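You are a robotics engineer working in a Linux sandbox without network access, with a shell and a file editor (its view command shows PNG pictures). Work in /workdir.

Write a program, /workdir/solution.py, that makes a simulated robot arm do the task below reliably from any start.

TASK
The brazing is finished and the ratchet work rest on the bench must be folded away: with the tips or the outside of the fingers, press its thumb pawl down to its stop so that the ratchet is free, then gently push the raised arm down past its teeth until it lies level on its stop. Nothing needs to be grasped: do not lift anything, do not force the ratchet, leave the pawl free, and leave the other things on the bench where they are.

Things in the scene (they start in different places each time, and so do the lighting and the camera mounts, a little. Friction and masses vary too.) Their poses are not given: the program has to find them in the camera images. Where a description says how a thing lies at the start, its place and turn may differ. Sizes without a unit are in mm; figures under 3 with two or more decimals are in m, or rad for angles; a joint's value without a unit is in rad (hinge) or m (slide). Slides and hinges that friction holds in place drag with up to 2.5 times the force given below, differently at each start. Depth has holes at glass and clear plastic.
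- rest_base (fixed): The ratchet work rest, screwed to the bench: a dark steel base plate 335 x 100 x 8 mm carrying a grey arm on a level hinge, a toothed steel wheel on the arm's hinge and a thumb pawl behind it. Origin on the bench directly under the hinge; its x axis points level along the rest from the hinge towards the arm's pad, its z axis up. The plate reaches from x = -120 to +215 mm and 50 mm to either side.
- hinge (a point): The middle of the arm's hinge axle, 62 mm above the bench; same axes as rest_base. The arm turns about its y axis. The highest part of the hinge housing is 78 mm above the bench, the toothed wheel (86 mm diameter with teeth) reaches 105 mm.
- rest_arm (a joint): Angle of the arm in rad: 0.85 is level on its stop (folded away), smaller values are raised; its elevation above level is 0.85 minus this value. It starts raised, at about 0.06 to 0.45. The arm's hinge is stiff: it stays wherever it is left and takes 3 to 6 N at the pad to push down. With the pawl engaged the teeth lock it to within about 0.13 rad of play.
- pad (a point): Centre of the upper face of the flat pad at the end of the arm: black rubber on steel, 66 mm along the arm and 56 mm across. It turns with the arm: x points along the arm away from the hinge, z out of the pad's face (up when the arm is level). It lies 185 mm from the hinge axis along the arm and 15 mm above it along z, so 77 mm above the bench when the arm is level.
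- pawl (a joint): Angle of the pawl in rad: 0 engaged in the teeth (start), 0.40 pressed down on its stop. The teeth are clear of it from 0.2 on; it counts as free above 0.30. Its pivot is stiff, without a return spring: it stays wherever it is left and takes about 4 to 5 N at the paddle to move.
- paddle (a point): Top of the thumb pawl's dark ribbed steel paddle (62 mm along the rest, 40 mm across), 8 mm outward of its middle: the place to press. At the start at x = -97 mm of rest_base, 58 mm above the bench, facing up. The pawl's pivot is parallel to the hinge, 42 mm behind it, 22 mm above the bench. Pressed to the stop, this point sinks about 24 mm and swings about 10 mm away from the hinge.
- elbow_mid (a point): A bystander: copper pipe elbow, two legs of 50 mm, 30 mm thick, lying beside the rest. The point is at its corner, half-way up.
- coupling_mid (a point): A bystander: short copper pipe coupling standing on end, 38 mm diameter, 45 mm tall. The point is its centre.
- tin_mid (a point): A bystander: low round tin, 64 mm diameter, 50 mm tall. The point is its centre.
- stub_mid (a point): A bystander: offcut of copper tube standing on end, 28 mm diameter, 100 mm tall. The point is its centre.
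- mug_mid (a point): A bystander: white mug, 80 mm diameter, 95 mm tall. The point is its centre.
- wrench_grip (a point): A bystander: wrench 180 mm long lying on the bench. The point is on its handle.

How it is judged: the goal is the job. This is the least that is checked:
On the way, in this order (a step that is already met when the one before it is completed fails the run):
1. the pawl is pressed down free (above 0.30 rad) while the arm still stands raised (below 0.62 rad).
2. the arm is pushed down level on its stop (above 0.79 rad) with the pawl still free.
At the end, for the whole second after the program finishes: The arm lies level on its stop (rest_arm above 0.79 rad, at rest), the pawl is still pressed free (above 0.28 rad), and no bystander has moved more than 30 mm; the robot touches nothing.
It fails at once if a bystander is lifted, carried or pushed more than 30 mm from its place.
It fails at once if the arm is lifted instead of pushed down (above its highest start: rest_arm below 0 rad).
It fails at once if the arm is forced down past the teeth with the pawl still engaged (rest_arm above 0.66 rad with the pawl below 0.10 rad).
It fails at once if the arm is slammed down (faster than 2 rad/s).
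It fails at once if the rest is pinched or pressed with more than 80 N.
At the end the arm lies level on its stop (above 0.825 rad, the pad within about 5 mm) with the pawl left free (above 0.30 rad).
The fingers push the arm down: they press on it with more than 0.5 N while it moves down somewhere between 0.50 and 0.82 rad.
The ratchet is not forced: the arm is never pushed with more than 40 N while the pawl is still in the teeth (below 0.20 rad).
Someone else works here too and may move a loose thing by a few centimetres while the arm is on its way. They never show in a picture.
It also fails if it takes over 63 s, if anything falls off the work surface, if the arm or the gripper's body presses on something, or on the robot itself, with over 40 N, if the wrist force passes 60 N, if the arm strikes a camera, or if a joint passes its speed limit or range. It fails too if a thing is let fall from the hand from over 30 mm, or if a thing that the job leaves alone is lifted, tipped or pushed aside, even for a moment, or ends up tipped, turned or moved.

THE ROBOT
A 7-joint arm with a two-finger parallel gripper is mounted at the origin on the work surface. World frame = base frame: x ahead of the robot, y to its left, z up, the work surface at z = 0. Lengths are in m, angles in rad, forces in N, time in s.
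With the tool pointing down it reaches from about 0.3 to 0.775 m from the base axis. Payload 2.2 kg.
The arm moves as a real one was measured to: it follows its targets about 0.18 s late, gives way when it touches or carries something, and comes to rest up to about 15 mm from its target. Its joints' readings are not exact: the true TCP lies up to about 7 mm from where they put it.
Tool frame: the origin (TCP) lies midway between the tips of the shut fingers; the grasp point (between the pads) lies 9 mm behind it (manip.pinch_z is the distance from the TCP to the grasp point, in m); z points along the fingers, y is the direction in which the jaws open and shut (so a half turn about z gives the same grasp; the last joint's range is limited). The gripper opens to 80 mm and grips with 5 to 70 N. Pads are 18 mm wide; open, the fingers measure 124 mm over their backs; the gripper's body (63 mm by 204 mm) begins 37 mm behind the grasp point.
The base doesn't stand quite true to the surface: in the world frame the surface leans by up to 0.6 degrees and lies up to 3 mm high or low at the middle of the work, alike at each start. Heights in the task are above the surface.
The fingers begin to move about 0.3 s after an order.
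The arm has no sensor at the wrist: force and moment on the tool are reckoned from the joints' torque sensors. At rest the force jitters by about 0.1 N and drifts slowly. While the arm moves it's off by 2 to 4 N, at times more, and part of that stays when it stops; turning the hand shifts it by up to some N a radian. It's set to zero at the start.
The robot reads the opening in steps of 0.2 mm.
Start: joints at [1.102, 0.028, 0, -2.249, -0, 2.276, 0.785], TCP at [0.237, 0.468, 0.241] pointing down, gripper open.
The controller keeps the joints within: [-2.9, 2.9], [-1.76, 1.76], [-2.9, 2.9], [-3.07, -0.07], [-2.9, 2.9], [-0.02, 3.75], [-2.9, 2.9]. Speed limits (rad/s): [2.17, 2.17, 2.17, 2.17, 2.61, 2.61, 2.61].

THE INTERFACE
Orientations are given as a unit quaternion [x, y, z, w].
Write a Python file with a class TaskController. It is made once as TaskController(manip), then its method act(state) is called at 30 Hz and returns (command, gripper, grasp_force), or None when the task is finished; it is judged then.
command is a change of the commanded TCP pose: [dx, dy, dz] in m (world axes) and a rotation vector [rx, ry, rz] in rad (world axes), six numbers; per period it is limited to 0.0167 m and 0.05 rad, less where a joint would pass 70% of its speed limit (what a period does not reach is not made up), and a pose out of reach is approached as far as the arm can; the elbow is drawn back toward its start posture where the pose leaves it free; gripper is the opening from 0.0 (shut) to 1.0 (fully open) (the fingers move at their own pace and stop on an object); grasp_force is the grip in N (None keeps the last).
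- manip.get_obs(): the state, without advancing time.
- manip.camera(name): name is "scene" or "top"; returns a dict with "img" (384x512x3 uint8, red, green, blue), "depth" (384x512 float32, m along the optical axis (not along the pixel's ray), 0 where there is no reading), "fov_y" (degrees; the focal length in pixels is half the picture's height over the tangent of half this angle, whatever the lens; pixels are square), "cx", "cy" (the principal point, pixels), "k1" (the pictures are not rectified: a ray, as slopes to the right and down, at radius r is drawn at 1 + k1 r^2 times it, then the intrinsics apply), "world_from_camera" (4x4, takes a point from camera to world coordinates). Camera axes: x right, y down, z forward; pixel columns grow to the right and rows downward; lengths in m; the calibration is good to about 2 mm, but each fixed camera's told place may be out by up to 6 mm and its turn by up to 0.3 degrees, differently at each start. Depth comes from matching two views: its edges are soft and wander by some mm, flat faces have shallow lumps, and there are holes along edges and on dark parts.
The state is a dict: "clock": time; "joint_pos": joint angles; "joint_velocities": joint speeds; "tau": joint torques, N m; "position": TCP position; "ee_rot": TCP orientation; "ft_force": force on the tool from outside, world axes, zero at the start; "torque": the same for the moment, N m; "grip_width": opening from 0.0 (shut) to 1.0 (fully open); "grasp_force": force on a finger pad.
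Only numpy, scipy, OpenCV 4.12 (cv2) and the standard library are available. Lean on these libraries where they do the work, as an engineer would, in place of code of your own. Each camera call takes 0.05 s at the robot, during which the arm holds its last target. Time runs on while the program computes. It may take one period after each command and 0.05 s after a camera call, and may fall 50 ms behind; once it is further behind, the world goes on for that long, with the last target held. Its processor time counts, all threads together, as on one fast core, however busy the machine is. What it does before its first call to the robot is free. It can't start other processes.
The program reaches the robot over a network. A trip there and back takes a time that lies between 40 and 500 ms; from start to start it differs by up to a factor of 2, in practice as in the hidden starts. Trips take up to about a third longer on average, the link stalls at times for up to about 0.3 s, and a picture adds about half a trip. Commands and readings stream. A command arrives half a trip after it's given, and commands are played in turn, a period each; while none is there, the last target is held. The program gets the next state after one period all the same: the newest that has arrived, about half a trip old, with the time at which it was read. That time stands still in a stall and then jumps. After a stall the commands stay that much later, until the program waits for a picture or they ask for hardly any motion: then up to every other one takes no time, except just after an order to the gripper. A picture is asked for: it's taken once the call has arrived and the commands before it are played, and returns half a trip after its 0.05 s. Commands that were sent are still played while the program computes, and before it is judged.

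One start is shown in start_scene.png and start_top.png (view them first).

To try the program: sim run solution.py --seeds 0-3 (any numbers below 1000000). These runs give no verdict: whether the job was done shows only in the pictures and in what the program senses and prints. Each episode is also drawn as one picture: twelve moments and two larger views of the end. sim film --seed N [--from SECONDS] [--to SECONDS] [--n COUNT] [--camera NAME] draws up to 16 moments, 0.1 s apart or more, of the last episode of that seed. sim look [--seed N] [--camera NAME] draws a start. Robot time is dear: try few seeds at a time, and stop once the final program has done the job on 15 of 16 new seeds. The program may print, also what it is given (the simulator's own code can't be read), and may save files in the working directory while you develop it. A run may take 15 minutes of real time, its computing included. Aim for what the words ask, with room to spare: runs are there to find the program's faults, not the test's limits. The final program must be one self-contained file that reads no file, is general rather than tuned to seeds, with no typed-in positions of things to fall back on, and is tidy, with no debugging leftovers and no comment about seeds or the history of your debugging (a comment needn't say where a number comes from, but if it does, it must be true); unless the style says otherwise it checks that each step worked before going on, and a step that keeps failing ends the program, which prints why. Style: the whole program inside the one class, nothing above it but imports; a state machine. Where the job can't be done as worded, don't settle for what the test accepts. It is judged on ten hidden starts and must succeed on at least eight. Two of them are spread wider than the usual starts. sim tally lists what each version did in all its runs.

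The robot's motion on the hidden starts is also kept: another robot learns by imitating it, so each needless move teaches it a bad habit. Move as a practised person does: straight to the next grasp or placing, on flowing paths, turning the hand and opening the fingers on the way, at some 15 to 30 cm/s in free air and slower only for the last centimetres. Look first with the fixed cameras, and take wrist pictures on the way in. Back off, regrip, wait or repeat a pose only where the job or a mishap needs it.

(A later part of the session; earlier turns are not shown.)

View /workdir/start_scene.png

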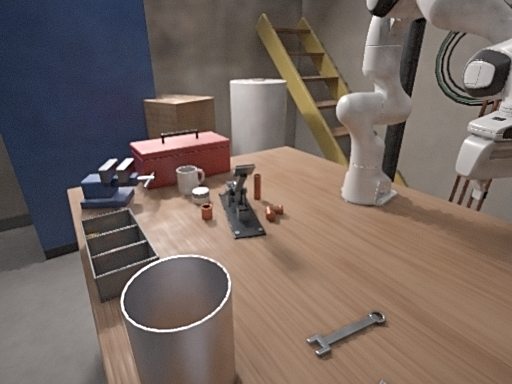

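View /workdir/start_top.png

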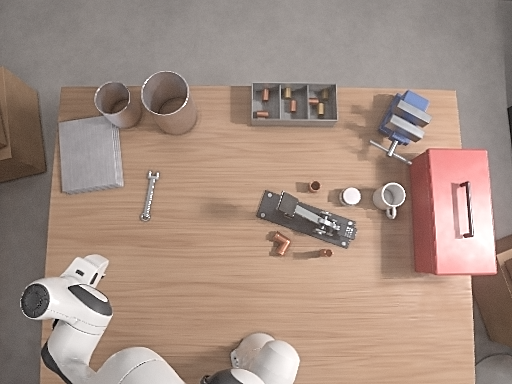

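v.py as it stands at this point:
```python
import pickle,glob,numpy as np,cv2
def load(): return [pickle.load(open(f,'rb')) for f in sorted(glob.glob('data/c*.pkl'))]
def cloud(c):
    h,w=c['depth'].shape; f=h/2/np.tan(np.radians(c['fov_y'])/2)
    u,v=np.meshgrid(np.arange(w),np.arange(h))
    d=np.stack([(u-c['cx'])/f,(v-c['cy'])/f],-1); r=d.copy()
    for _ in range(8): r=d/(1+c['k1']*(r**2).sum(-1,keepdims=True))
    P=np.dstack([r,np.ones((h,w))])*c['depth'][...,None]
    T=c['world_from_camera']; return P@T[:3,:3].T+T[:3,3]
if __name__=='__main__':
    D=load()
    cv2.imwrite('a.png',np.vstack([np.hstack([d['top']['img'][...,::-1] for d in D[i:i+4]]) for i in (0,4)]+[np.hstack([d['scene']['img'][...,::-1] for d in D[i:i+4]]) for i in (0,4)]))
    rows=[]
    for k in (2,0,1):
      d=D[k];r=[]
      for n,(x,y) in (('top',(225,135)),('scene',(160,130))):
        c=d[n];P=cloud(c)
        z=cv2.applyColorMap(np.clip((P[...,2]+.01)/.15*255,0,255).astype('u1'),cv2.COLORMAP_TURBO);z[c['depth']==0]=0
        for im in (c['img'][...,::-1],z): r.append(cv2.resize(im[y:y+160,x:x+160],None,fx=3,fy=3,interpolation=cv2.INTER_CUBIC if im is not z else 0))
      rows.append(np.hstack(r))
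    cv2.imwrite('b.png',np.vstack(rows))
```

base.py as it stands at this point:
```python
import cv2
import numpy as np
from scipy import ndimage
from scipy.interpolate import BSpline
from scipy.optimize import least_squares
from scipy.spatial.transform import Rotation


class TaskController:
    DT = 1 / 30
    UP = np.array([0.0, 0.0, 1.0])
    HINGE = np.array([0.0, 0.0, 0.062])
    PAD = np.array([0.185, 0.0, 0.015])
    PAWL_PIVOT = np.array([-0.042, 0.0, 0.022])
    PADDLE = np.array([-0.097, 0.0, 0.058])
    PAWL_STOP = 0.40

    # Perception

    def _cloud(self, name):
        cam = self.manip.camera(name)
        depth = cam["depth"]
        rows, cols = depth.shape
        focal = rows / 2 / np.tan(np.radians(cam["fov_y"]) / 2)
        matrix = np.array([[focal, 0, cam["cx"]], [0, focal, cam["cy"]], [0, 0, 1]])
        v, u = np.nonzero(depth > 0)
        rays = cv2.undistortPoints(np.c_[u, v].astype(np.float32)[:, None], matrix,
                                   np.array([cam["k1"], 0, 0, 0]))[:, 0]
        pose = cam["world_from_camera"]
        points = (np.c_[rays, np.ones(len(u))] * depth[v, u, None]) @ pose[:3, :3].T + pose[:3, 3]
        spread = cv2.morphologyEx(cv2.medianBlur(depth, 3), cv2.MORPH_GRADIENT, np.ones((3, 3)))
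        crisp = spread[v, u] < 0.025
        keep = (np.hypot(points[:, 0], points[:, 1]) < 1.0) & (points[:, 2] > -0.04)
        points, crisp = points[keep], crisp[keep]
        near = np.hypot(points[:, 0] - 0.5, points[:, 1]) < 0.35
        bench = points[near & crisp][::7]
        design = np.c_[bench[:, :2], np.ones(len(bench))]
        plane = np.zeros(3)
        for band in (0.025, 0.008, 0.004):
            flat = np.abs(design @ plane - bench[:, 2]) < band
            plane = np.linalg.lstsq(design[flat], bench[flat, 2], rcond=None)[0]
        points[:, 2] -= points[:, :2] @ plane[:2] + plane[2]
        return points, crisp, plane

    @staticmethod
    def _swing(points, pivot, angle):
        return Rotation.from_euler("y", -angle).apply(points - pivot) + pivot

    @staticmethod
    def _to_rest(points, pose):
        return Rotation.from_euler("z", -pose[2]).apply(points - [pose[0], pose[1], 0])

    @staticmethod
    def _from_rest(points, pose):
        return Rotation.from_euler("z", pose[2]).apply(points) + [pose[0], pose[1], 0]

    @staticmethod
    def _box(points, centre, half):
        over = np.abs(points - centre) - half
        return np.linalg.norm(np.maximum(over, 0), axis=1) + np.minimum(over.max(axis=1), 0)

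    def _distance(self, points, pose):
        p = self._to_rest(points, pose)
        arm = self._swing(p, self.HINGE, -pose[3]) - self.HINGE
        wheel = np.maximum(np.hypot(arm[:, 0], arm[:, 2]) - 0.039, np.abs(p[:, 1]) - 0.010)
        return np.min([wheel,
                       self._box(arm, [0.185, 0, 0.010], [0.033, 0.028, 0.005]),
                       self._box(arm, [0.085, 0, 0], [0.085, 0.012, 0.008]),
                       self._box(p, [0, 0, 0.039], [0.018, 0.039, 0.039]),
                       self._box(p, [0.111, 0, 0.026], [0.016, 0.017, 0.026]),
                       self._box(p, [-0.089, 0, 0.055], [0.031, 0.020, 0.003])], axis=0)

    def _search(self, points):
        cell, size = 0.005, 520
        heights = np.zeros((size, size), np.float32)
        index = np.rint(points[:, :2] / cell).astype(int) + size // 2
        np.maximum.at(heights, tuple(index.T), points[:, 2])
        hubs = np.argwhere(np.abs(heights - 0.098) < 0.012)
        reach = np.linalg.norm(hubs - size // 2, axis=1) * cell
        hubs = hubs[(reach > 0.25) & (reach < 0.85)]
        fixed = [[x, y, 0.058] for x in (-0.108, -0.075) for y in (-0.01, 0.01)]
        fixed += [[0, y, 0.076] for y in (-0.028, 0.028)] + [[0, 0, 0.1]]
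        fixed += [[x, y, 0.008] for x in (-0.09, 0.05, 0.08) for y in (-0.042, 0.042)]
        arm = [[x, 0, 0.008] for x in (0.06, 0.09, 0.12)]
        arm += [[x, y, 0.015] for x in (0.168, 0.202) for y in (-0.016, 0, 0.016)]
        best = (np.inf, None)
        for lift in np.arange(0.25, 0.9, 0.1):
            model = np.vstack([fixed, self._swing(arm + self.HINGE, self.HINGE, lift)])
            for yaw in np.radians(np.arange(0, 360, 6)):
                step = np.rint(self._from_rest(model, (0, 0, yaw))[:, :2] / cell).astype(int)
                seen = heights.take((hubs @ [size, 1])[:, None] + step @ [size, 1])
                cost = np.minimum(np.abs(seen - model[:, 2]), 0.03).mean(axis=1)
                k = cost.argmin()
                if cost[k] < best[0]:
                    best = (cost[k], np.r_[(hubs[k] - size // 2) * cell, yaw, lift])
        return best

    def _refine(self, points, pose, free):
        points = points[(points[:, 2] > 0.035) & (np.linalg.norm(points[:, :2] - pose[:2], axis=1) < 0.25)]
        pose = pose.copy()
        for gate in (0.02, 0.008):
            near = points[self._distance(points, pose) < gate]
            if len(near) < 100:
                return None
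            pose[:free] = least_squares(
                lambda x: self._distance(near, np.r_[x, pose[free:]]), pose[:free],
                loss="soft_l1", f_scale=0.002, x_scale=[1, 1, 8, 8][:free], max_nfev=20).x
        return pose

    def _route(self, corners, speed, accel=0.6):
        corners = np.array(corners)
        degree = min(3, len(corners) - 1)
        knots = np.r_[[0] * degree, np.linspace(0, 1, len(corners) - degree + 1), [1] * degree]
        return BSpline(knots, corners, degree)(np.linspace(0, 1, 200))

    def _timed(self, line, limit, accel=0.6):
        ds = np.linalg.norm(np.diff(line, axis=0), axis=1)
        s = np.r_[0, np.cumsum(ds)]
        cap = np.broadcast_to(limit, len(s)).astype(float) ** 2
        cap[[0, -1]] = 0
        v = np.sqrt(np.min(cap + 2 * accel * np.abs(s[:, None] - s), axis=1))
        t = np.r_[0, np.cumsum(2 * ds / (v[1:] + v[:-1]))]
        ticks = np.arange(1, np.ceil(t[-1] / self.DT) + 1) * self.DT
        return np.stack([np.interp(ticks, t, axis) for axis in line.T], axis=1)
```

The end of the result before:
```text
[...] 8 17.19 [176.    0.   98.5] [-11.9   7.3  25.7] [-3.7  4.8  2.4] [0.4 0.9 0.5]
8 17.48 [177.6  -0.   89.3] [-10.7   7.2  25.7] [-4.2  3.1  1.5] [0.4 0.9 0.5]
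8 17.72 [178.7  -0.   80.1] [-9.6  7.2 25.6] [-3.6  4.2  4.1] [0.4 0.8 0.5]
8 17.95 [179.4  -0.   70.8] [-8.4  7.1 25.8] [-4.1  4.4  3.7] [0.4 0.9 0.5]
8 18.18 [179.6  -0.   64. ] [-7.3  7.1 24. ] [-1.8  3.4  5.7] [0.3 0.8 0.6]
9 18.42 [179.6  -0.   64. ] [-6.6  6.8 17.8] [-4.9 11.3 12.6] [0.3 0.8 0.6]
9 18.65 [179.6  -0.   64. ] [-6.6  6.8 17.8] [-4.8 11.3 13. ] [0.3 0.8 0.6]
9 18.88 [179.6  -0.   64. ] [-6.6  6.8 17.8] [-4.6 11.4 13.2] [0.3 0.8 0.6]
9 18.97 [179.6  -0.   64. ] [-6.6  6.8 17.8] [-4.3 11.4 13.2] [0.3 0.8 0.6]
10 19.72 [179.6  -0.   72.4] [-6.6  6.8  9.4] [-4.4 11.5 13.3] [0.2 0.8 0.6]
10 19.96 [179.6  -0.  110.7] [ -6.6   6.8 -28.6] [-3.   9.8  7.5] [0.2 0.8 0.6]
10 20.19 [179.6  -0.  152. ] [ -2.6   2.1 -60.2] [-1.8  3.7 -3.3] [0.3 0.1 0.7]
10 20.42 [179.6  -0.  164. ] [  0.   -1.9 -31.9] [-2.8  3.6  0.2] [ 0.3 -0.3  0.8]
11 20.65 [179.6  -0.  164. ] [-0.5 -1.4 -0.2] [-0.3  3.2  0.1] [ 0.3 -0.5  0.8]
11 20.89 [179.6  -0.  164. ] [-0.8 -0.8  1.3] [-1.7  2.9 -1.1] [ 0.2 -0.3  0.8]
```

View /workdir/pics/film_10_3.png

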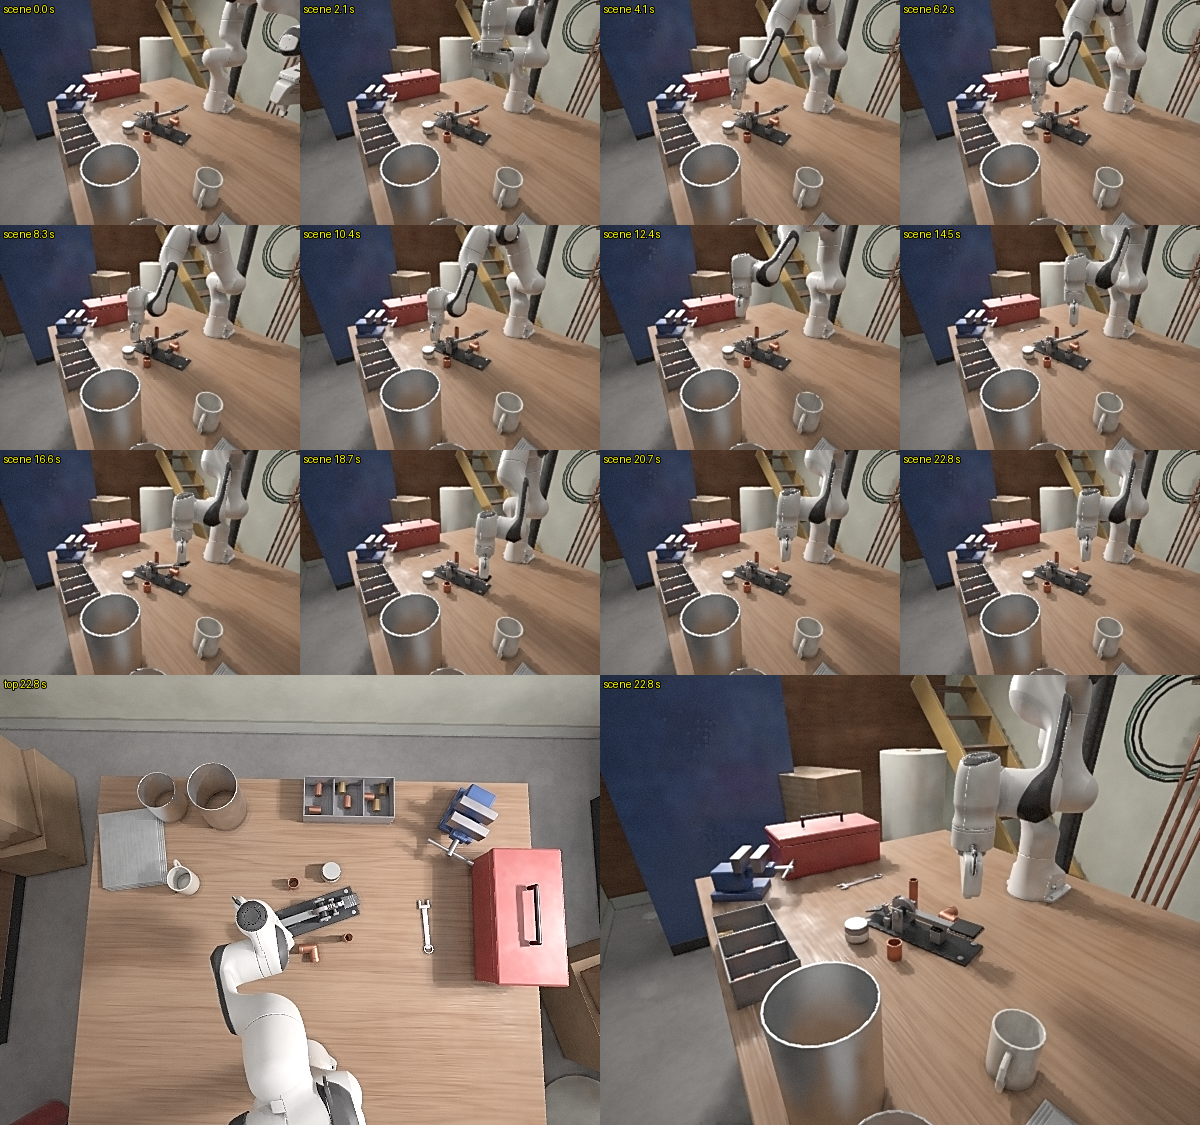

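```bash
cd /workdir; cat > t2.py <<'E'
from v import *
import base,re
np.set_printoptions(suppress=True,linewidth=200,precision=1)
class M:
    def camera(s,n): return s.d[n+s.k]
src=open('base.py').read()
for th in (.025,.04,.06,.1,9):
  g={};exec(src.replace('spread[v, u] < 0.025','spread[v, u] < %f'%th),g);R=[]
  for d in load():
    r=[]
    for k in ('','2'):
      c=g['TaskController']();c.manip=M();c.manip.d=d;c.manip.k=k
      P,cr,pl=c._cloud('top');S,sc,pl2=c._cloud('scene')
      p=c._refine(P[cr],c._search(P)[1],4);p2=c._refine(S[sc],p,2)
      r.append(np.r_[p,(p2-p)[:2],p2[:2]])
    R.append(r)
  R=np.array(R)*1e3
  print(th,'rep',np.sqrt(((R[:,0]-R[:,1])**2).mean(0)/2),'mean',R.mean((0,1)),'sd diff',R[...,4:6].std((0,1)))
rows=[]
for f in glob.glob('data/e_*'):
    L,pose,pics=pickle.load(open(f,'rb'));c=base.TaskController();c.manip=M();c.manip.k=''
    for n in ('top','scene'):
      row=[]
      for d in pics:
        c.manip.d=d;P,cr,_=c._cloud(n);p=c._to_rest(P[cr],pose)
        a=p[(abs(p[:,1])<.014)&(abs(p[:,0]+.097)<.018)&(p[:,2]>.015)&(p[:,2]<.07)]
        b=p[(abs(p[:,1])<.02)&(p[:,0]>.06)&(p[:,0]<.21)&(p[:,2]>.06)&(p[:,2]<.09)]
        r=a-c.PAWL_PIVOT; ang=np.arctan2(r[:,2],-r[:,0]); pw=np.arcsin(np.clip(.036/np.hypot(r[:,0],r[:,2]),0,1))-ang
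        print(n,len(a),'%.3f'%np.median(pw) if len(a) else '',len(b),'%.4f'%np.median(b[:,2]) if len(b) else '')
        T=np.linalg.inv(d[n]['world_from_camera']);q=T[:3,:3]@c._from_rest(np.array([.03,0,.08]),pose)+T[:3,3];F=192/np.tan(np.radians(d[n]['fov_y'])/2)
        row.append(cv2.resize(cv2.getRectSubPix(d[n]['img'],(130,130),(q[0]/q[2]*F+253,q[1]/q[2]*F+195))[...,::-1],None,fx=3,fy=3,interpolation=cv2.INTER_CUBIC))
      rows.append(np.hstack(row))
cv2.imwrite('a.png',np.vstack(rows))
E
python t2.py
```

View /workdir/a.png

```text
0.025 rep [ 1.5  1.6 10.4 15.3  2.9  1.7  3.2  2.2] mean [ 550.2  -37.3 1494.1  592.5   -4.1   -1.1  546.2  -38.4] sd diff [5.2 6.9]
0.04 rep [ 1.5  1.1  9.7 13.7  1.5  0.9  1.   1.4] mean [ 550.3  -37.9 1496.9  590.5   -4.3   -0.6  546.   -38.5] sd diff [5.6 5.4]
0.06 rep [0.6 0.4 7.5 2.5 1.  0.8 0.6 0.7] mean [ 550.5  -38.7 1499.5  584.4   -4.    -0.3  546.4  -38.9] sd diff [5.4 5.3]
0.1 rep [ 0.7  1.4  6.3 16.8  0.9  1.5  0.5  0.6] mean [ 550.4  -38.2 1499.7  582.4   -4.1   -0.6  546.3  -38.9] sd diff [5.9 5.5]
9 rep [ 0.6  1.4  5.6 16.7  0.9  1.   0.5  0.5] mean [ 550.3  -38.2 1499.7  581.7   -4.    -0.5  546.3  -38.7] sd diff [5.9 5.3]
top 0  0 
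top 0  0 
top 75 0.340 0 
top 74 0.372 109 0.0699
top 76 0.364 104 0.0685
scene 24 -0.008 2 0.0882
scene 12 0.428 0 
scene 1 0.502 2 0.0856
scene 6 0.456 157 0.0677
scene 2 0.480 286 0.0702
top 0  0 
top 0  0 
top 81 0.401 0 
top 80 0.396 70 0.0676
top 79 0.398 89 0.0681
scene 2 0.151 0 
scene 7 0.274 0 
scene 0  0 
scene 0  153 0.0757
scene 0  307 0.0750
```

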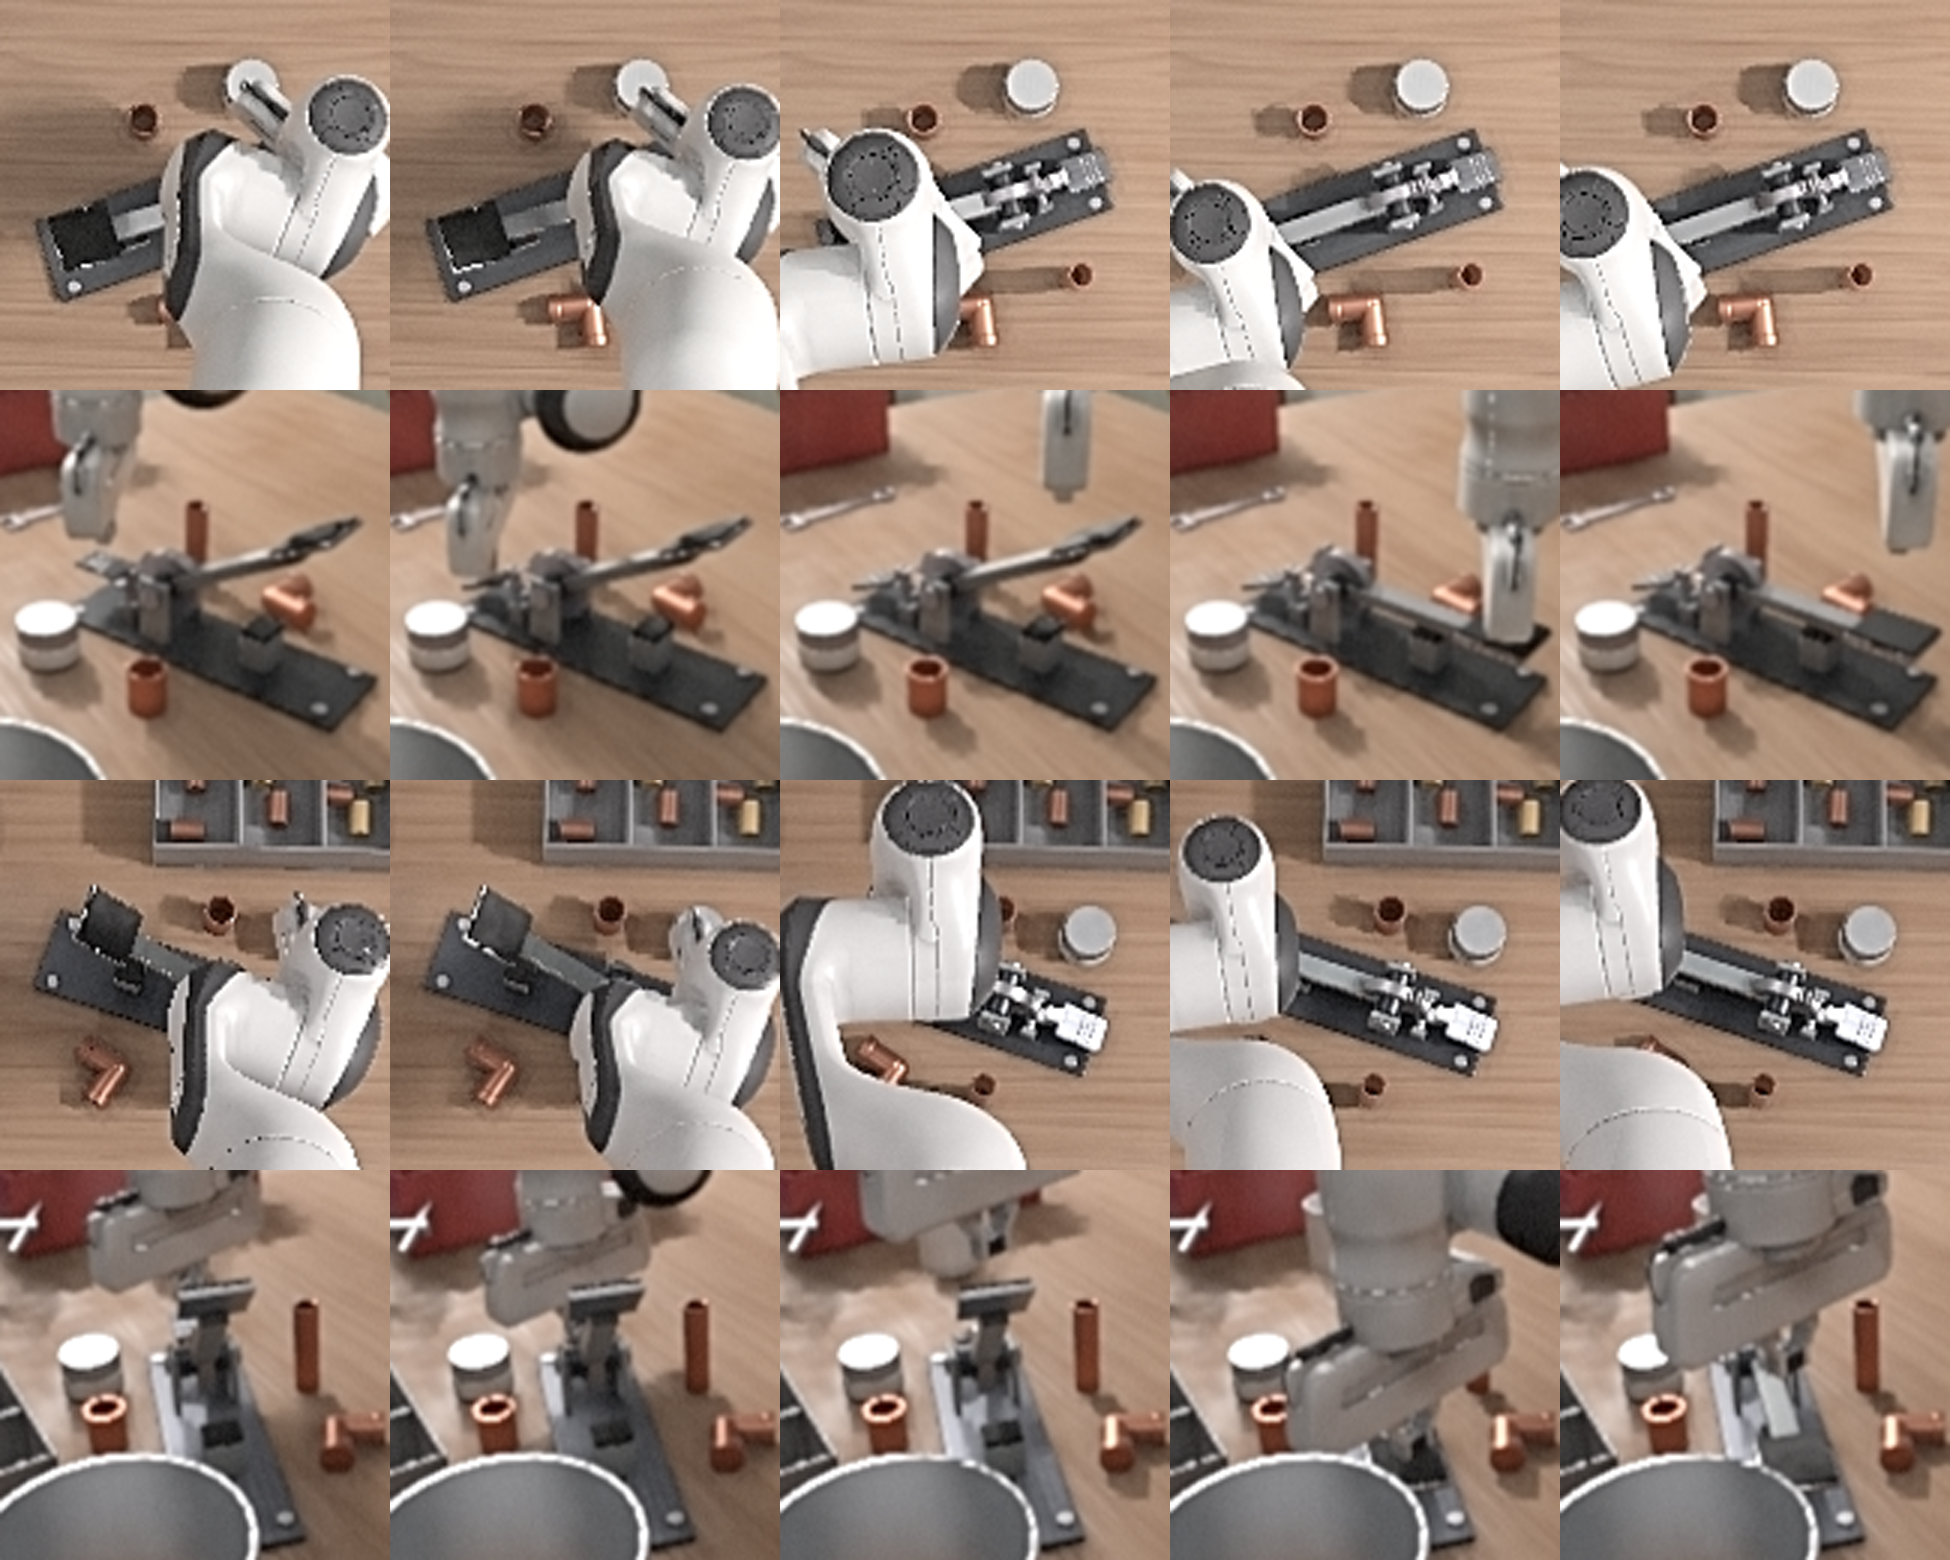

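```bash
cd /workdir; cat > solution.py <<'E'
import cv2
import numpy as np
from scipy.interpolate import BSpline
from scipy.optimize import least_squares
from scipy.spatial.transform import Rotation


class TaskController:
    """Folds the ratchet work rest away with the tips of the shut fingers.

    States: look -> reach -> press -> withdraw -> inspect -> fold -> withdraw -> inspect.
    Each push ends when its stop is felt; inspect confirms it by camera and picks the next step.

    A pose of the rest is (x, y, yaw, lift), lift being its arm's elevation above level.
    The rest frame has its origin on the bench under the hinge and x towards the pad.
    """

    DT = 1 / 30
    UP = np.array([0.0, 0.0, 1.0])

    # The rest, in its own frame, with the arm level and the pawl engaged.
    HINGE = np.array([0.0, 0.0, 0.062])
    PAD = np.array([0.185, 0.0, 0.077])
    PAWL_PIVOT = np.array([-0.042, 0.0, 0.022])
    PADDLE = np.array([-0.097, 0.0, 0.058])
    PAWL_STOP = 0.40
    PAWL_FREE = 0.30

    # The hand: half the body's footprint and the body's height above the fingertips.
    BODY_HALF = np.array([0.0315, 0.102])
    BODY_RISE = 0.046
    TIP_EDGE = np.array([0.006, 0.0, 0.0])  # the tip touches with its edge on the pad's side

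    FREE_SPEED = 0.28
    FOLD_SPEED = 0.075
    TOUCH_SPEED = 0.045
    ACCELERATION = 0.7
    HOVER = 0.028       # gap at which the slow approach begins
    OVERTRAVEL = 0.055  # the arm is soft, so its target has to lead past a stop
    STOP_FORCE = 8.0    # least force that counts as resting on a stop
    FIRM_FORCE = 24.0   # above any hinge friction: a push ends here at the latest
    BUMP_FORCE = 18.0   # a collision in free air
    MAX_TRIES = 3

    def __init__(self, manip):
        self.manip = manip
        self.state = self._look
        self.obs = None
        self.target = self.yaw = None  # commanded TCP position and heading of the hand
        self.trim = np.zeros(3)        # offset that cancels the arm's tracking error
        self.pose = None               # best estimate of the rest
        self.views = {}                # the rest's pose as each camera sees it
        self.bench = 0.0               # world height of the bench at the rest
        self.pawl_yaw = self.pad_yaw = None
        self.path = self.path_arc = self.path_yaws = None
        self.travelled = self.speed = 0.0
        self.heights = []              # (clock, fingertip height) during a push
        self.tries = {"look": 0, "pawl": 0, "arm": 0}
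        self.felt_stop = {"pawl": False, "arm": False}
        self.failure = None

    def act(self, state):
        self.obs = state
        if self.target is None:
            self.target = np.array(state["position"], float)
            tool_x = Rotation.from_quat(state["ee_rot"]).apply([1.0, 0.0, 0.0])
            self.yaw = np.arctan2(tool_x[1], tool_x[0])
        target, yaw = self.target, self.yaw
        self.state = self.state()
        if self.state is None:
            return None
        return np.r_[self.target - target, 0.0, 0.0, self.yaw - yaw], 0.0, 20.0

    # States: each runs for one period and returns the next state, or None to finish.

    def _look(self):
        """Find the rest, choose the hand's headings and set off for the paddle."""
        self.tries["look"] += 1
        points = self._locate()
        if points is None:
            if self.tries["look"] < self.MAX_TRIES:
                return self._look
            return self._give_up("the work rest was not found")
        self.pawl_yaw = self._clear_heading(points, self._pawl_stroke(0.0), self.yaw)
        if self.pawl_yaw is None:
            return self._give_up("there is no room for the hand at the pawl")
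        self.pad_yaw = self._clear_heading(points, self._arm_stroke(0.0), self.pawl_yaw)
        if self.pad_yaw is None:
            return self._give_up("there is no room for the hand at the pad")
        self._set_path(self._route_in(), self.pawl_yaw)
        return self._reach

    def _reach(self):
        """Fly to the paddle, shutting the fingers and turning the hand on the way."""
        if np.linalg.norm(self.obs["ft_force"]) > self.BUMP_FORCE:
            self.failure = "the hand bumped into something on its way to the pawl"
            self._set_path(self._route_up())
            return self._withdraw
        self._centre_on_paddle()
        if not self._advance(self.FREE_SPEED, end_speed=self.TOUCH_SPEED):
            return self._reach
        self._begin_push("pawl", self._pawl_stroke(self.OVERTRAVEL))
        return self._press

    def _press(self):
        """Press the paddle down until its stop is felt."""
        self._centre_on_paddle()
        stop_height = self._pawl_stroke(0.0)[-1, 2]
        if not self._push_ended("pawl", stop_height, self.UP):
            if not self._advance(self.TOUCH_SPEED):
                return self._press
        self.speed = 0.0
        self._set_path(self._route_across(self._here()), self.pad_yaw)
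        return self._withdraw

    def _withdraw(self):
        """Leave the part just pushed, along the path set for that."""
        if not self._advance(self.FREE_SPEED):
            return self._withdraw
        return self._give_up(self.failure) if self.failure else self._inspect

    def _inspect(self):
        """Check the work by camera (by touch where it is hidden) and choose what is left to do."""
        pawl, lift = self._read_joints(need_arm=self.tries["arm"] > 0)
        if lift is not None:
            self.pose[3] = max(lift, 0.0)
        if not (self.felt_stop["pawl"] if pawl is None else pawl > self.PAWL_FREE):
            if self.tries["pawl"] >= self.MAX_TRIES:
                return self._give_up("the pawl does not stay pressed free")
            self._set_path(self._route_back(), self.pawl_yaw)
            return self._reach
        if lift is None:
            level = self.felt_stop["arm"]
        else:
            level = lift < (0.06 if self.felt_stop["arm"] else 0.015)
        if level:
            seen = ["hidden" if angle is None else f"{angle:.3f} rad" for angle in (pawl, lift)]
            print(f"Rest folded away. Pawl: {seen[0]}; arm above level: {seen[1]}; "
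                  f"stops felt: {self.felt_stop}; tries: {self.tries}")
            return None
        if self.tries["arm"] >= self.MAX_TRIES:
            return self._give_up("the arm does not go down to its stop")
        self._begin_push("arm", self._arm_stroke(self.OVERTRAVEL))
        return self._fold

    def _fold(self):
        """Push the pad down its arc until the arm's stop is felt."""
        tip = self._tip()
        lift = self._elevation(tip + self.TIP_EDGE) - self._elevation(self.PAD)
        normal = self._swing(self.UP, np.zeros(3), lift)
        if lift > self.pose[3]:
            self._steer(np.array([0.0, -tip[1], 0.0]))
        careful = lift < 0.2 or self._force() @ normal > 0.7 * self.FIRM_FORCE
        if not self._push_ended("arm", self.PAD[2], normal):
            if not self._advance(self.TOUCH_SPEED if careful else self.FOLD_SPEED):
                return self._fold
        self.speed = 0.0
        self._set_path(self._route_up())
        return self._withdraw

    def _give_up(self, reason):
        print(f"Stopped: {reason}.")
        return None

    # Touch

    def _tip(self):
        """Measured fingertip position in the rest frame."""
        return self._to_rest(self.obs["position"] - self.bench * self.UP, self.pose)

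    def _force(self):
        return Rotation.from_euler("z", -self.pose[2]).apply(self.obs["ft_force"])

    def _begin_push(self, part, stroke):
        self.tries[part] += 1
        self.heights = []
        self._set_path(np.vstack([self._here(), stroke[1:]]))

    def _push_ended(self, part, stop_height, normal):
        """Whether the tip rests on the stop, is blocked elsewhere or has missed the part."""
        clock, height, force = self.obs["clock"], self._tip()[2], self._force() @ normal
        self.heights.append((clock, height))
        earlier = [h for t, h in self.heights if t <= clock - 0.15]
        stalled = bool(earlier) and earlier[-1] - height < 0.001
        at_stop = abs(height - stop_height) < 0.012
        needed = self.STOP_FORCE if self.tries[part] == 1 else 0.8 * self.FIRM_FORCE
        blocked = force > self.FIRM_FORCE
        self.felt_stop[part] = bool(at_stop and (blocked or (stalled and force > needed)))
        return self.felt_stop[part] or blocked or height < stop_height - 0.015

    def _centre_on_paddle(self):
        error = self._pawl_stroke(0.0)[0] - self._tip()
        if np.linalg.norm(error[:2]) < 0.02 and -0.06 < error[2] < self.HOVER - 0.004:
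            self._steer(error * [1.0, 1.0, 0.0])

    def _steer(self, error):
        """Integrate a sideways tracking error into the trim."""
        self.trim = np.clip(self.trim + 1.5 * self.DT * error, -0.012, 0.012)

    # Paths, in the rest frame

    def _pawl_stroke(self, overtravel):
        """From above the paddle down its swing to the stop, and overtravel beyond."""
        swing = [self._swing(self.PADDLE, self.PAWL_PIVOT, angle) - self.TIP_EDGE
                 for angle in np.linspace(0.0, self.PAWL_STOP, 8)]
        swing = np.array(swing)
        swing[:, 2] += np.linspace(0.0, 0.005, 8)  # the tilted paddle meets the tip's edge
        return np.vstack([swing[0] + self.HOVER * self.UP, swing, swing[-1] - overtravel * self.UP])

    def _arm_stroke(self, overtravel):
        """From above the pad down its arc to level, and overtravel beyond."""
        start = self.pose[3] + self.HOVER / self.PAD[0]
        arc = np.array([self._swing(self.PAD, self.HINGE, angle) - self.TIP_EDGE
                        for angle in np.linspace(start, 0.0, 30)])
        return np.vstack([arc, arc[-1] - overtravel * self.UP])

    def _route_in(self):
        """The lowest smooth route to the paddle that passes well above the raised arm."""
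        start, end = self._here(), self._pawl_stroke(0.0)[0]
        arm = [[x, y, self.PAD[2]] for x in (0.12, 0.17, 0.218) for y in (-0.028, 0.028)]
        arm = self._swing(np.array(arm), self.HINGE, self.pose[3])
        for cruise in np.arange(0.22, 0.40, 0.01):
            route = self._spline([start, np.r_[(start + end)[:2] / 2, cruise], np.r_[end[:2], cruise],
                                  end + 0.06 * self.UP, end])
            offset = route[:, None] - arm
            aside = np.linalg.norm(offset[..., :2], axis=2)
            gap = np.where(aside < 0.06, offset[..., 2], offset[..., 2] + self.BODY_RISE)
            if np.all(gap[aside < 0.13] > 0.04):
                break
        return route

    def _route_across(self, start):
        """Up from the paddle, over the wheel and down towards the pad."""
        end = self._arm_stroke(0.0)[0]
        normal = self._swing(self.UP, np.zeros(3), self.pose[3])
        return self._spline([start, np.r_[start[:2], 0.10], np.r_[start[:2], max(0.17, 0.8 * end[2])],
                             end + 0.035 * normal, end])

    def _route_back(self):
        """From above the pad to the paddle, to press it again."""
        start, end = self._here(), self._pawl_stroke(0.0)[0]
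        cruise = max(start[2] + 0.03, 0.18)
        return self._spline([start, np.r_[start[:2], cruise], np.r_[end[:2], cruise],
                             end + 0.06 * self.UP, end])

    def _route_up(self):
        start = self._here()
        return np.array([start, np.r_[start[:2], max(start[2], self._tip()[2]) + 0.055]])

    def _clear_heading(self, points, stroke, heading):
        """The hand's heading near the given one whose body keeps clear during a stroke, or None.

        Things beside the rest get extra room, since someone may shift them.
        """
        lowest = stroke[-1]
        points = points[(points[:, 2] > lowest[2] + self.BODY_RISE - 0.02) & (points[:, 2] < 0.3)
                        & (np.linalg.norm(points[:, :2] - lowest[:2], axis=1) < 0.22)]
        on_rest = (np.abs(points[:, 1]) < 0.055) & (np.abs(points[:, 0] - 0.05) < 0.18)
        keep = ~(on_rest & (points[:, 0] > 0.045))  # the arm goes down with the hand
        points, on_rest = points[keep], on_rest[keep]
        wanted = np.where(on_rest, 0.025, 0.06)
        best_score, best = -np.inf, None
        for turn in np.radians(np.arange(-90, 91, 5)):
            to_hand = Rotation.from_euler("z", self.pose[2] - heading - turn)
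            gap = np.min([self._box(to_hand.apply(points - tip)[:, :2], 0.0, self.BODY_HALF)
                          for tip in stroke[[0, len(stroke) // 2, -1]]], axis=0)
            score = np.min(gap - wanted, initial=0.0) - 0.004 * abs(turn)
            if np.all(gap > 0.005) and score > best_score:
                best_score, best = score, heading + turn
        return best

    @staticmethod
    def _spline(controls):
        knots = np.r_[[0.0] * 3, np.linspace(0.0, 1.0, len(controls) - 2), [1.0] * 3]
        return BSpline(knots, np.array(controls), 3)(np.linspace(0.0, 1.0, 120))

    # Path following

    def _here(self):
        """Commanded position in the rest frame, without the trim."""
        return self._to_rest(self.target - self.bench * self.UP, self.pose) - self.trim

    def _set_path(self, path, yaw=None):
        """Start on a path; the hand turns to yaw over its middle part."""
        self.path = path
        self.path_arc = np.r_[0.0, np.cumsum(np.linalg.norm(np.diff(path, axis=0), axis=1))]
        self.path_yaws = [self.yaw, self.yaw if yaw is None else yaw]
        self.travelled = 0.0

    def _advance(self, speed, end_speed=0.02):
        """Move the target one period along the path; true once it is at the end."""
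        length = self.path_arc[-1]
        braking = np.sqrt(end_speed ** 2 + 2 * self.ACCELERATION * max(length - self.travelled, 0.0))
        self.speed = min(self.speed + self.ACCELERATION * self.DT, speed, braking)
        self.travelled += self.speed * self.DT
        point = np.array([np.interp(self.travelled, self.path_arc, axis) for axis in self.path.T])
        self.target = self._from_rest(point + self.trim, self.pose) + self.bench * self.UP
        share = np.clip((self.travelled / length - 0.02) / 0.83, 0.0, 1.0)
        yaw = np.interp(share * share * (3 - 2 * share), [0.0, 1.0], self.path_yaws)
        self.yaw += np.clip(yaw - self.yaw, -0.04, 0.04)
        return self.travelled >= length

    # Perception

    def _locate(self):
        """Estimate the rest's pose; returns the top view's points in its frame, or None."""
        top, top_plane = self._cloud("top")
        pose = self._search(top)
        pose = None if pose is None else self._refine(top, pose, free=4)
        if pose is None:
            return None
        self.views = {"top": pose}
        scene, scene_plane = self._cloud("scene")
        second = self._refine(scene, pose, free=2)
        if second is not None and np.linalg.norm(second - pose) < 0.025:
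            self.views["scene"] = second
        # The cameras' mounting errors are independent, and the bench is known to lie near z = 0.
        self.pose = np.mean(list(self.views.values()), axis=0)
        self.bench = np.mean([top_plane, scene_plane, np.zeros(3)], axis=0) @ np.r_[pose[:2], 1.0]
        return self._to_rest(top, pose)

    def _read_joints(self, need_arm):
        """The pawl's angle and the arm's lift, each None where no camera sees the part."""
        pawl = lift = None
        for name, pose in self.views.items():
            p = self._to_rest(self._cloud(name)[0], pose)
            if pawl is None:
                paddle = p[(np.abs(p[:, 1]) < 0.013) & (np.abs(p[:, 0] - self.PADDLE[0]) < 0.016)
                           & (p[:, 2] > 0.015) & (p[:, 2] < 0.07)]
                pawl = self._face_angle((paddle - self.PAWL_PIVOT) * [-1, 1, 1],
                                        self.PADDLE[2] - self.PAWL_PIVOT[2])
                pawl = None if pawl is None else -pawl
            if need_arm and lift is None:
                q = p - self.HINGE
                radius = np.hypot(q[:, 0], q[:, 2])
                bar = q[(np.abs(q[:, 1]) < 0.008) & (q[:, 0] > 0.04) & (q[:, 2] > -0.005)
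                        & (radius > 0.06) & (radius < 0.145)]
                lift = self._face_angle(bar, 0.007)
            if pawl is not None and (lift is not None or not need_arm):
                break
        return pawl, lift

    @staticmethod
    def _face_angle(points, offset):
        """Elevation of a flat face that passes offset above its pivot, or None if barely seen."""
        if len(points) < 20:
            return None
        radius = np.hypot(points[:, 0], points[:, 2])
        return np.median(np.arctan2(points[:, 2], points[:, 0]) - np.arcsin(offset / radius))

    def _cloud(self, name):
        """A camera's points as world x, y and height above the bench, and the bench's plane."""
        camera = self.manip.camera(name)
        depth = camera["depth"]
        spread = cv2.morphologyEx(cv2.medianBlur(depth, 3), cv2.MORPH_GRADIENT, np.ones((3, 3)))
        v, u = np.nonzero((depth > 0) & (spread < 0.06))  # without readings smeared over edges
        focal = depth.shape[0] / 2 / np.tan(np.radians(camera["fov_y"]) / 2)
        matrix = np.array([[focal, 0, camera["cx"]], [0, focal, camera["cy"]], [0, 0, 1]])
        rays = cv2.undistortPoints(np.c_[u, v].astype(np.float32)[:, None], matrix,
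                                   np.array([camera["k1"], 0.0, 0.0, 0.0]))[:, 0]
        to_world = camera["world_from_camera"]
        points = (np.c_[rays, np.ones(len(u))] * depth[v, u, None]) @ to_world[:3, :3].T
        points += to_world[:3, 3]
        reach = np.hypot(points[:, 0], points[:, 1])
        bench = points[(reach > 0.3) & (reach < 0.775) & (points[:, 0] > np.abs(points[:, 1]))][::5]
        design = np.c_[bench[:, :2], np.ones(len(bench))]
        plane = np.zeros(3)
        for band in (0.025, 0.008, 0.004):
            flat = np.abs(design @ plane - bench[:, 2]) < band
            plane = np.linalg.lstsq(design[flat], bench[flat, 2], rcond=None)[0]
        points[:, 2] -= points[:, :2] @ plane[:2] + plane[2]
        return points[(reach < 1.0) & (points[:, 2] > -0.02)], plane

    def _search(self, points):
        """Coarse pose: match the rest's outline in a height map, at every turn and lift."""
        cell, size = 0.005, 520
        heights = np.zeros((size, size))
        index = np.rint(points[:, :2] / cell).astype(int) + size // 2
        np.maximum.at(heights, tuple(index.T), points[:, 2])
        wheels = np.argwhere(np.abs(heights - 0.098) < 0.012)
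        if len(wheels) == 0:
            return None
        fixed = [[0.0, 0.0, 0.1], [0.0, -0.028, 0.076], [0.0, 0.028, 0.076]]
        fixed += [[x, y, self.PADDLE[2]] for x in (-0.108, -0.075) for y in (-0.01, 0.01)]
        fixed += [[x, y, 0.008] for x in (-0.09, 0.05, 0.08) for y in (-0.042, 0.042)]
        arm = [[x, 0.0, 0.07] for x in (0.06, 0.09, 0.12)]
        arm += [[x, y, self.PAD[2]] for x in (0.168, 0.202) for y in (-0.016, 0.0, 0.016)]
        cells = (wheels @ [size, 1])[:, None]
        best_cost, best = 0.008, None
        for lift in np.arange(0.25, 0.9, 0.1):
            model = np.vstack([fixed, self._swing(np.array(arm), self.HINGE, lift)])
            for yaw in np.radians(np.arange(0, 360, 5)):
                steps = np.rint(self._from_rest(model, (0.0, 0.0, yaw))[:, :2] / cell).astype(int)
                seen = heights.take(cells + steps @ [size, 1])
                cost = np.minimum(np.abs(seen - model[:, 2]), 0.03).mean(axis=1)
                if cost.min() < best_cost:
                    best_cost = cost.min()
                    best = np.r_[(wheels[cost.argmin()] - size // 2) * cell, yaw, lift]
        return best

    def _refine(self, points, pose, free):
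        """Fit the pose's first `free` values to the points; None if too little of the rest shows."""
        points = points[(points[:, 2] > 0.035) & (np.linalg.norm(points[:, :2] - pose[:2], axis=1) < 0.25)]
        pose = pose.copy()
        for gate in (0.02, 0.008):
            near = points[self._distance(points, pose) < gate]
            if len(near) < 100:
                return None
            pose[:free] = least_squares(
                lambda values: self._distance(near, np.r_[values, pose[free:]]), pose[:free],
                loss="soft_l1", f_scale=0.002, x_scale=[1, 1, 8, 8][:free], max_nfev=20).x
        return pose

    def _distance(self, points, pose):
        """Signed distance to the rest: wheel, pad, bar, hinge housing, stop post and paddle."""
        p = self._to_rest(points, pose)
        arm = self._swing(p, self.HINGE, -pose[3]) - self.HINGE
        return np.min([np.maximum(np.hypot(arm[:, 0], arm[:, 2]) - 0.039, np.abs(p[:, 1]) - 0.010),
                       self._box(arm, [0.185, 0.0, 0.010], [0.033, 0.028, 0.005]),
                       self._box(arm, [0.085, 0.0, 0.0], [0.085, 0.012, 0.008]),
                       self._box(p, [0.0, 0.0, 0.039], [0.018, 0.039, 0.039]),
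                       self._box(p, [0.111, 0.0, 0.026], [0.016, 0.017, 0.026]),
                       self._box(p, [-0.089, 0.0, 0.055], [0.031, 0.020, 0.003])], axis=0)

    # Geometry

    @staticmethod
    def _box(points, centre, half):
        over = np.abs(points - centre) - half
        return np.linalg.norm(np.maximum(over, 0.0), axis=1) + np.minimum(over.max(axis=1), 0.0)

    @staticmethod
    def _swing(points, pivot, angle):
        """Turn about the pivot's y axis; a positive angle raises what lies ahead of the pivot."""
        return Rotation.from_euler("y", -angle).apply(points - pivot) + pivot

    def _elevation(self, point):
        return np.arctan2(point[2] - self.HINGE[2], point[0])

    @staticmethod
    def _to_rest(points, pose):
        return Rotation.from_euler("z", -pose[2]).apply(points - [pose[0], pose[1], 0.0])

    @staticmethod
    def _from_rest(points, pose):
        return Rotation.from_euler("z", pose[2]).apply(points) + [pose[0], pose[1], 0.0]
E
cat > t3.py <<'E'
from v import *
import time,solution
np.set_printoptions(suppress=True,linewidth=200,precision=3)
class M:
    def camera(s,n): return s.d[n]
for d in load():
    m=M();m.d=d;c=solution.TaskController(m);t=time.time();y0=1.102;c.act(d['st'])
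    print(c.state.__name__,c.pose,round(c.bench,4),'turn',np.degrees([c.pawl_yaw-c.yaw,c.pad_yaw-c.pawl_yaw,c.pawl_yaw-c.pose[2]]).round(),'zmax',c.path[:,2].max().round(3),round(time.time()-t,2),c._read_joints(True))
    r=c._route_across(c._pawl_stroke(.03)[-1]);print('   across gap',c._distance(c._from_rest(r[r[:,2]>.1],c.pose),c.pose).min().round(3))
E
python t3.py
cat > mkdev.sh <<'E'
sed 's/^class TaskController/class Base/' solution.py > dev.py
cat >> dev.py <<'F'

class TaskController(Base):
    log=[];pics=[]
    def _cloud(s,n):
        r=Base._cloud(s,n); s.pics.append((n,r[0][r[0][:,2]>.02].astype('f4'))); return r
    def act(s,st):
        n=s.state.__name__; r=Base.act(s,st)
        if s.pose is not None: s.log.append((n,st['clock'],s._here(),s._tip(),s._force(),s.trim.copy(),st['joint_pos']))
        if r is None:
            import pickle; pickle.dump((s.log,s.pose,s.views,s.pics),open('/workdir/data/d_%.4f.pkl'%s.pose[0],'wb')); print(s.pose.round(4))
        return r
F
E
sh mkdev.sh
```

```text
_reach [ 0.485 -0.04   1.935  0.512] -0.0002 turn [70.  0. 22.] zmax 0.242 0.24 (np.float64(0.020244330744241257), np.float64(0.5142521378999749))
   across gap 0.031
Stopped: there is no room for the hand at the pawl.
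Traceback (most recent call last):
  File "/workdir/t3.py", line 8, in <module>
    print(c.state.__name__,c.pose,round(c.bench,4),'turn',np.degrees([c.pawl_yaw-c.yaw,c.pad_yaw-c.pawl_yaw,c.pawl_yaw-c.pose[2]]).round(),'zmax',c.path[:,2].max().round(3),round(time.time()-t,2),c._read_joints(True))
          ^^^^^^^^^^^^^^^^
AttributeError: 'NoneType' object has no attribute '__name__'. Did you mean: '__ne__'?
```

```bash
cd /workdir; cat > t4.py <<'E'
from v import *
import solution
np.set_printoptions(suppress=True,linewidth=200,precision=3)
class M:
    def camera(s,n): return s.d[n]
m=M();m.d=load()[1];c=solution.TaskController(m);P=c._locate();print(c.pose)
lo=c._pawl_stroke(0)[-1];print(lo)
p=P[(P[:,2]>lo[2]+.026)&(np.linalg.norm(P[:,:2]-lo[:2],axis=1)<.075)];print(p)
E
python t4.py
```

```text
[0.446 0.041 1.934 0.413]
[-0.113  0.     0.039]
[[-0.102  0.003  0.065]
 [-0.053  0.001  0.065]
 [-0.077  0.011  0.065]
 [-0.039 -0.     0.068]
 [-0.042  0.     0.065]
 [-0.045  0.002  0.066]
 [-0.041  0.004  0.065]]
```

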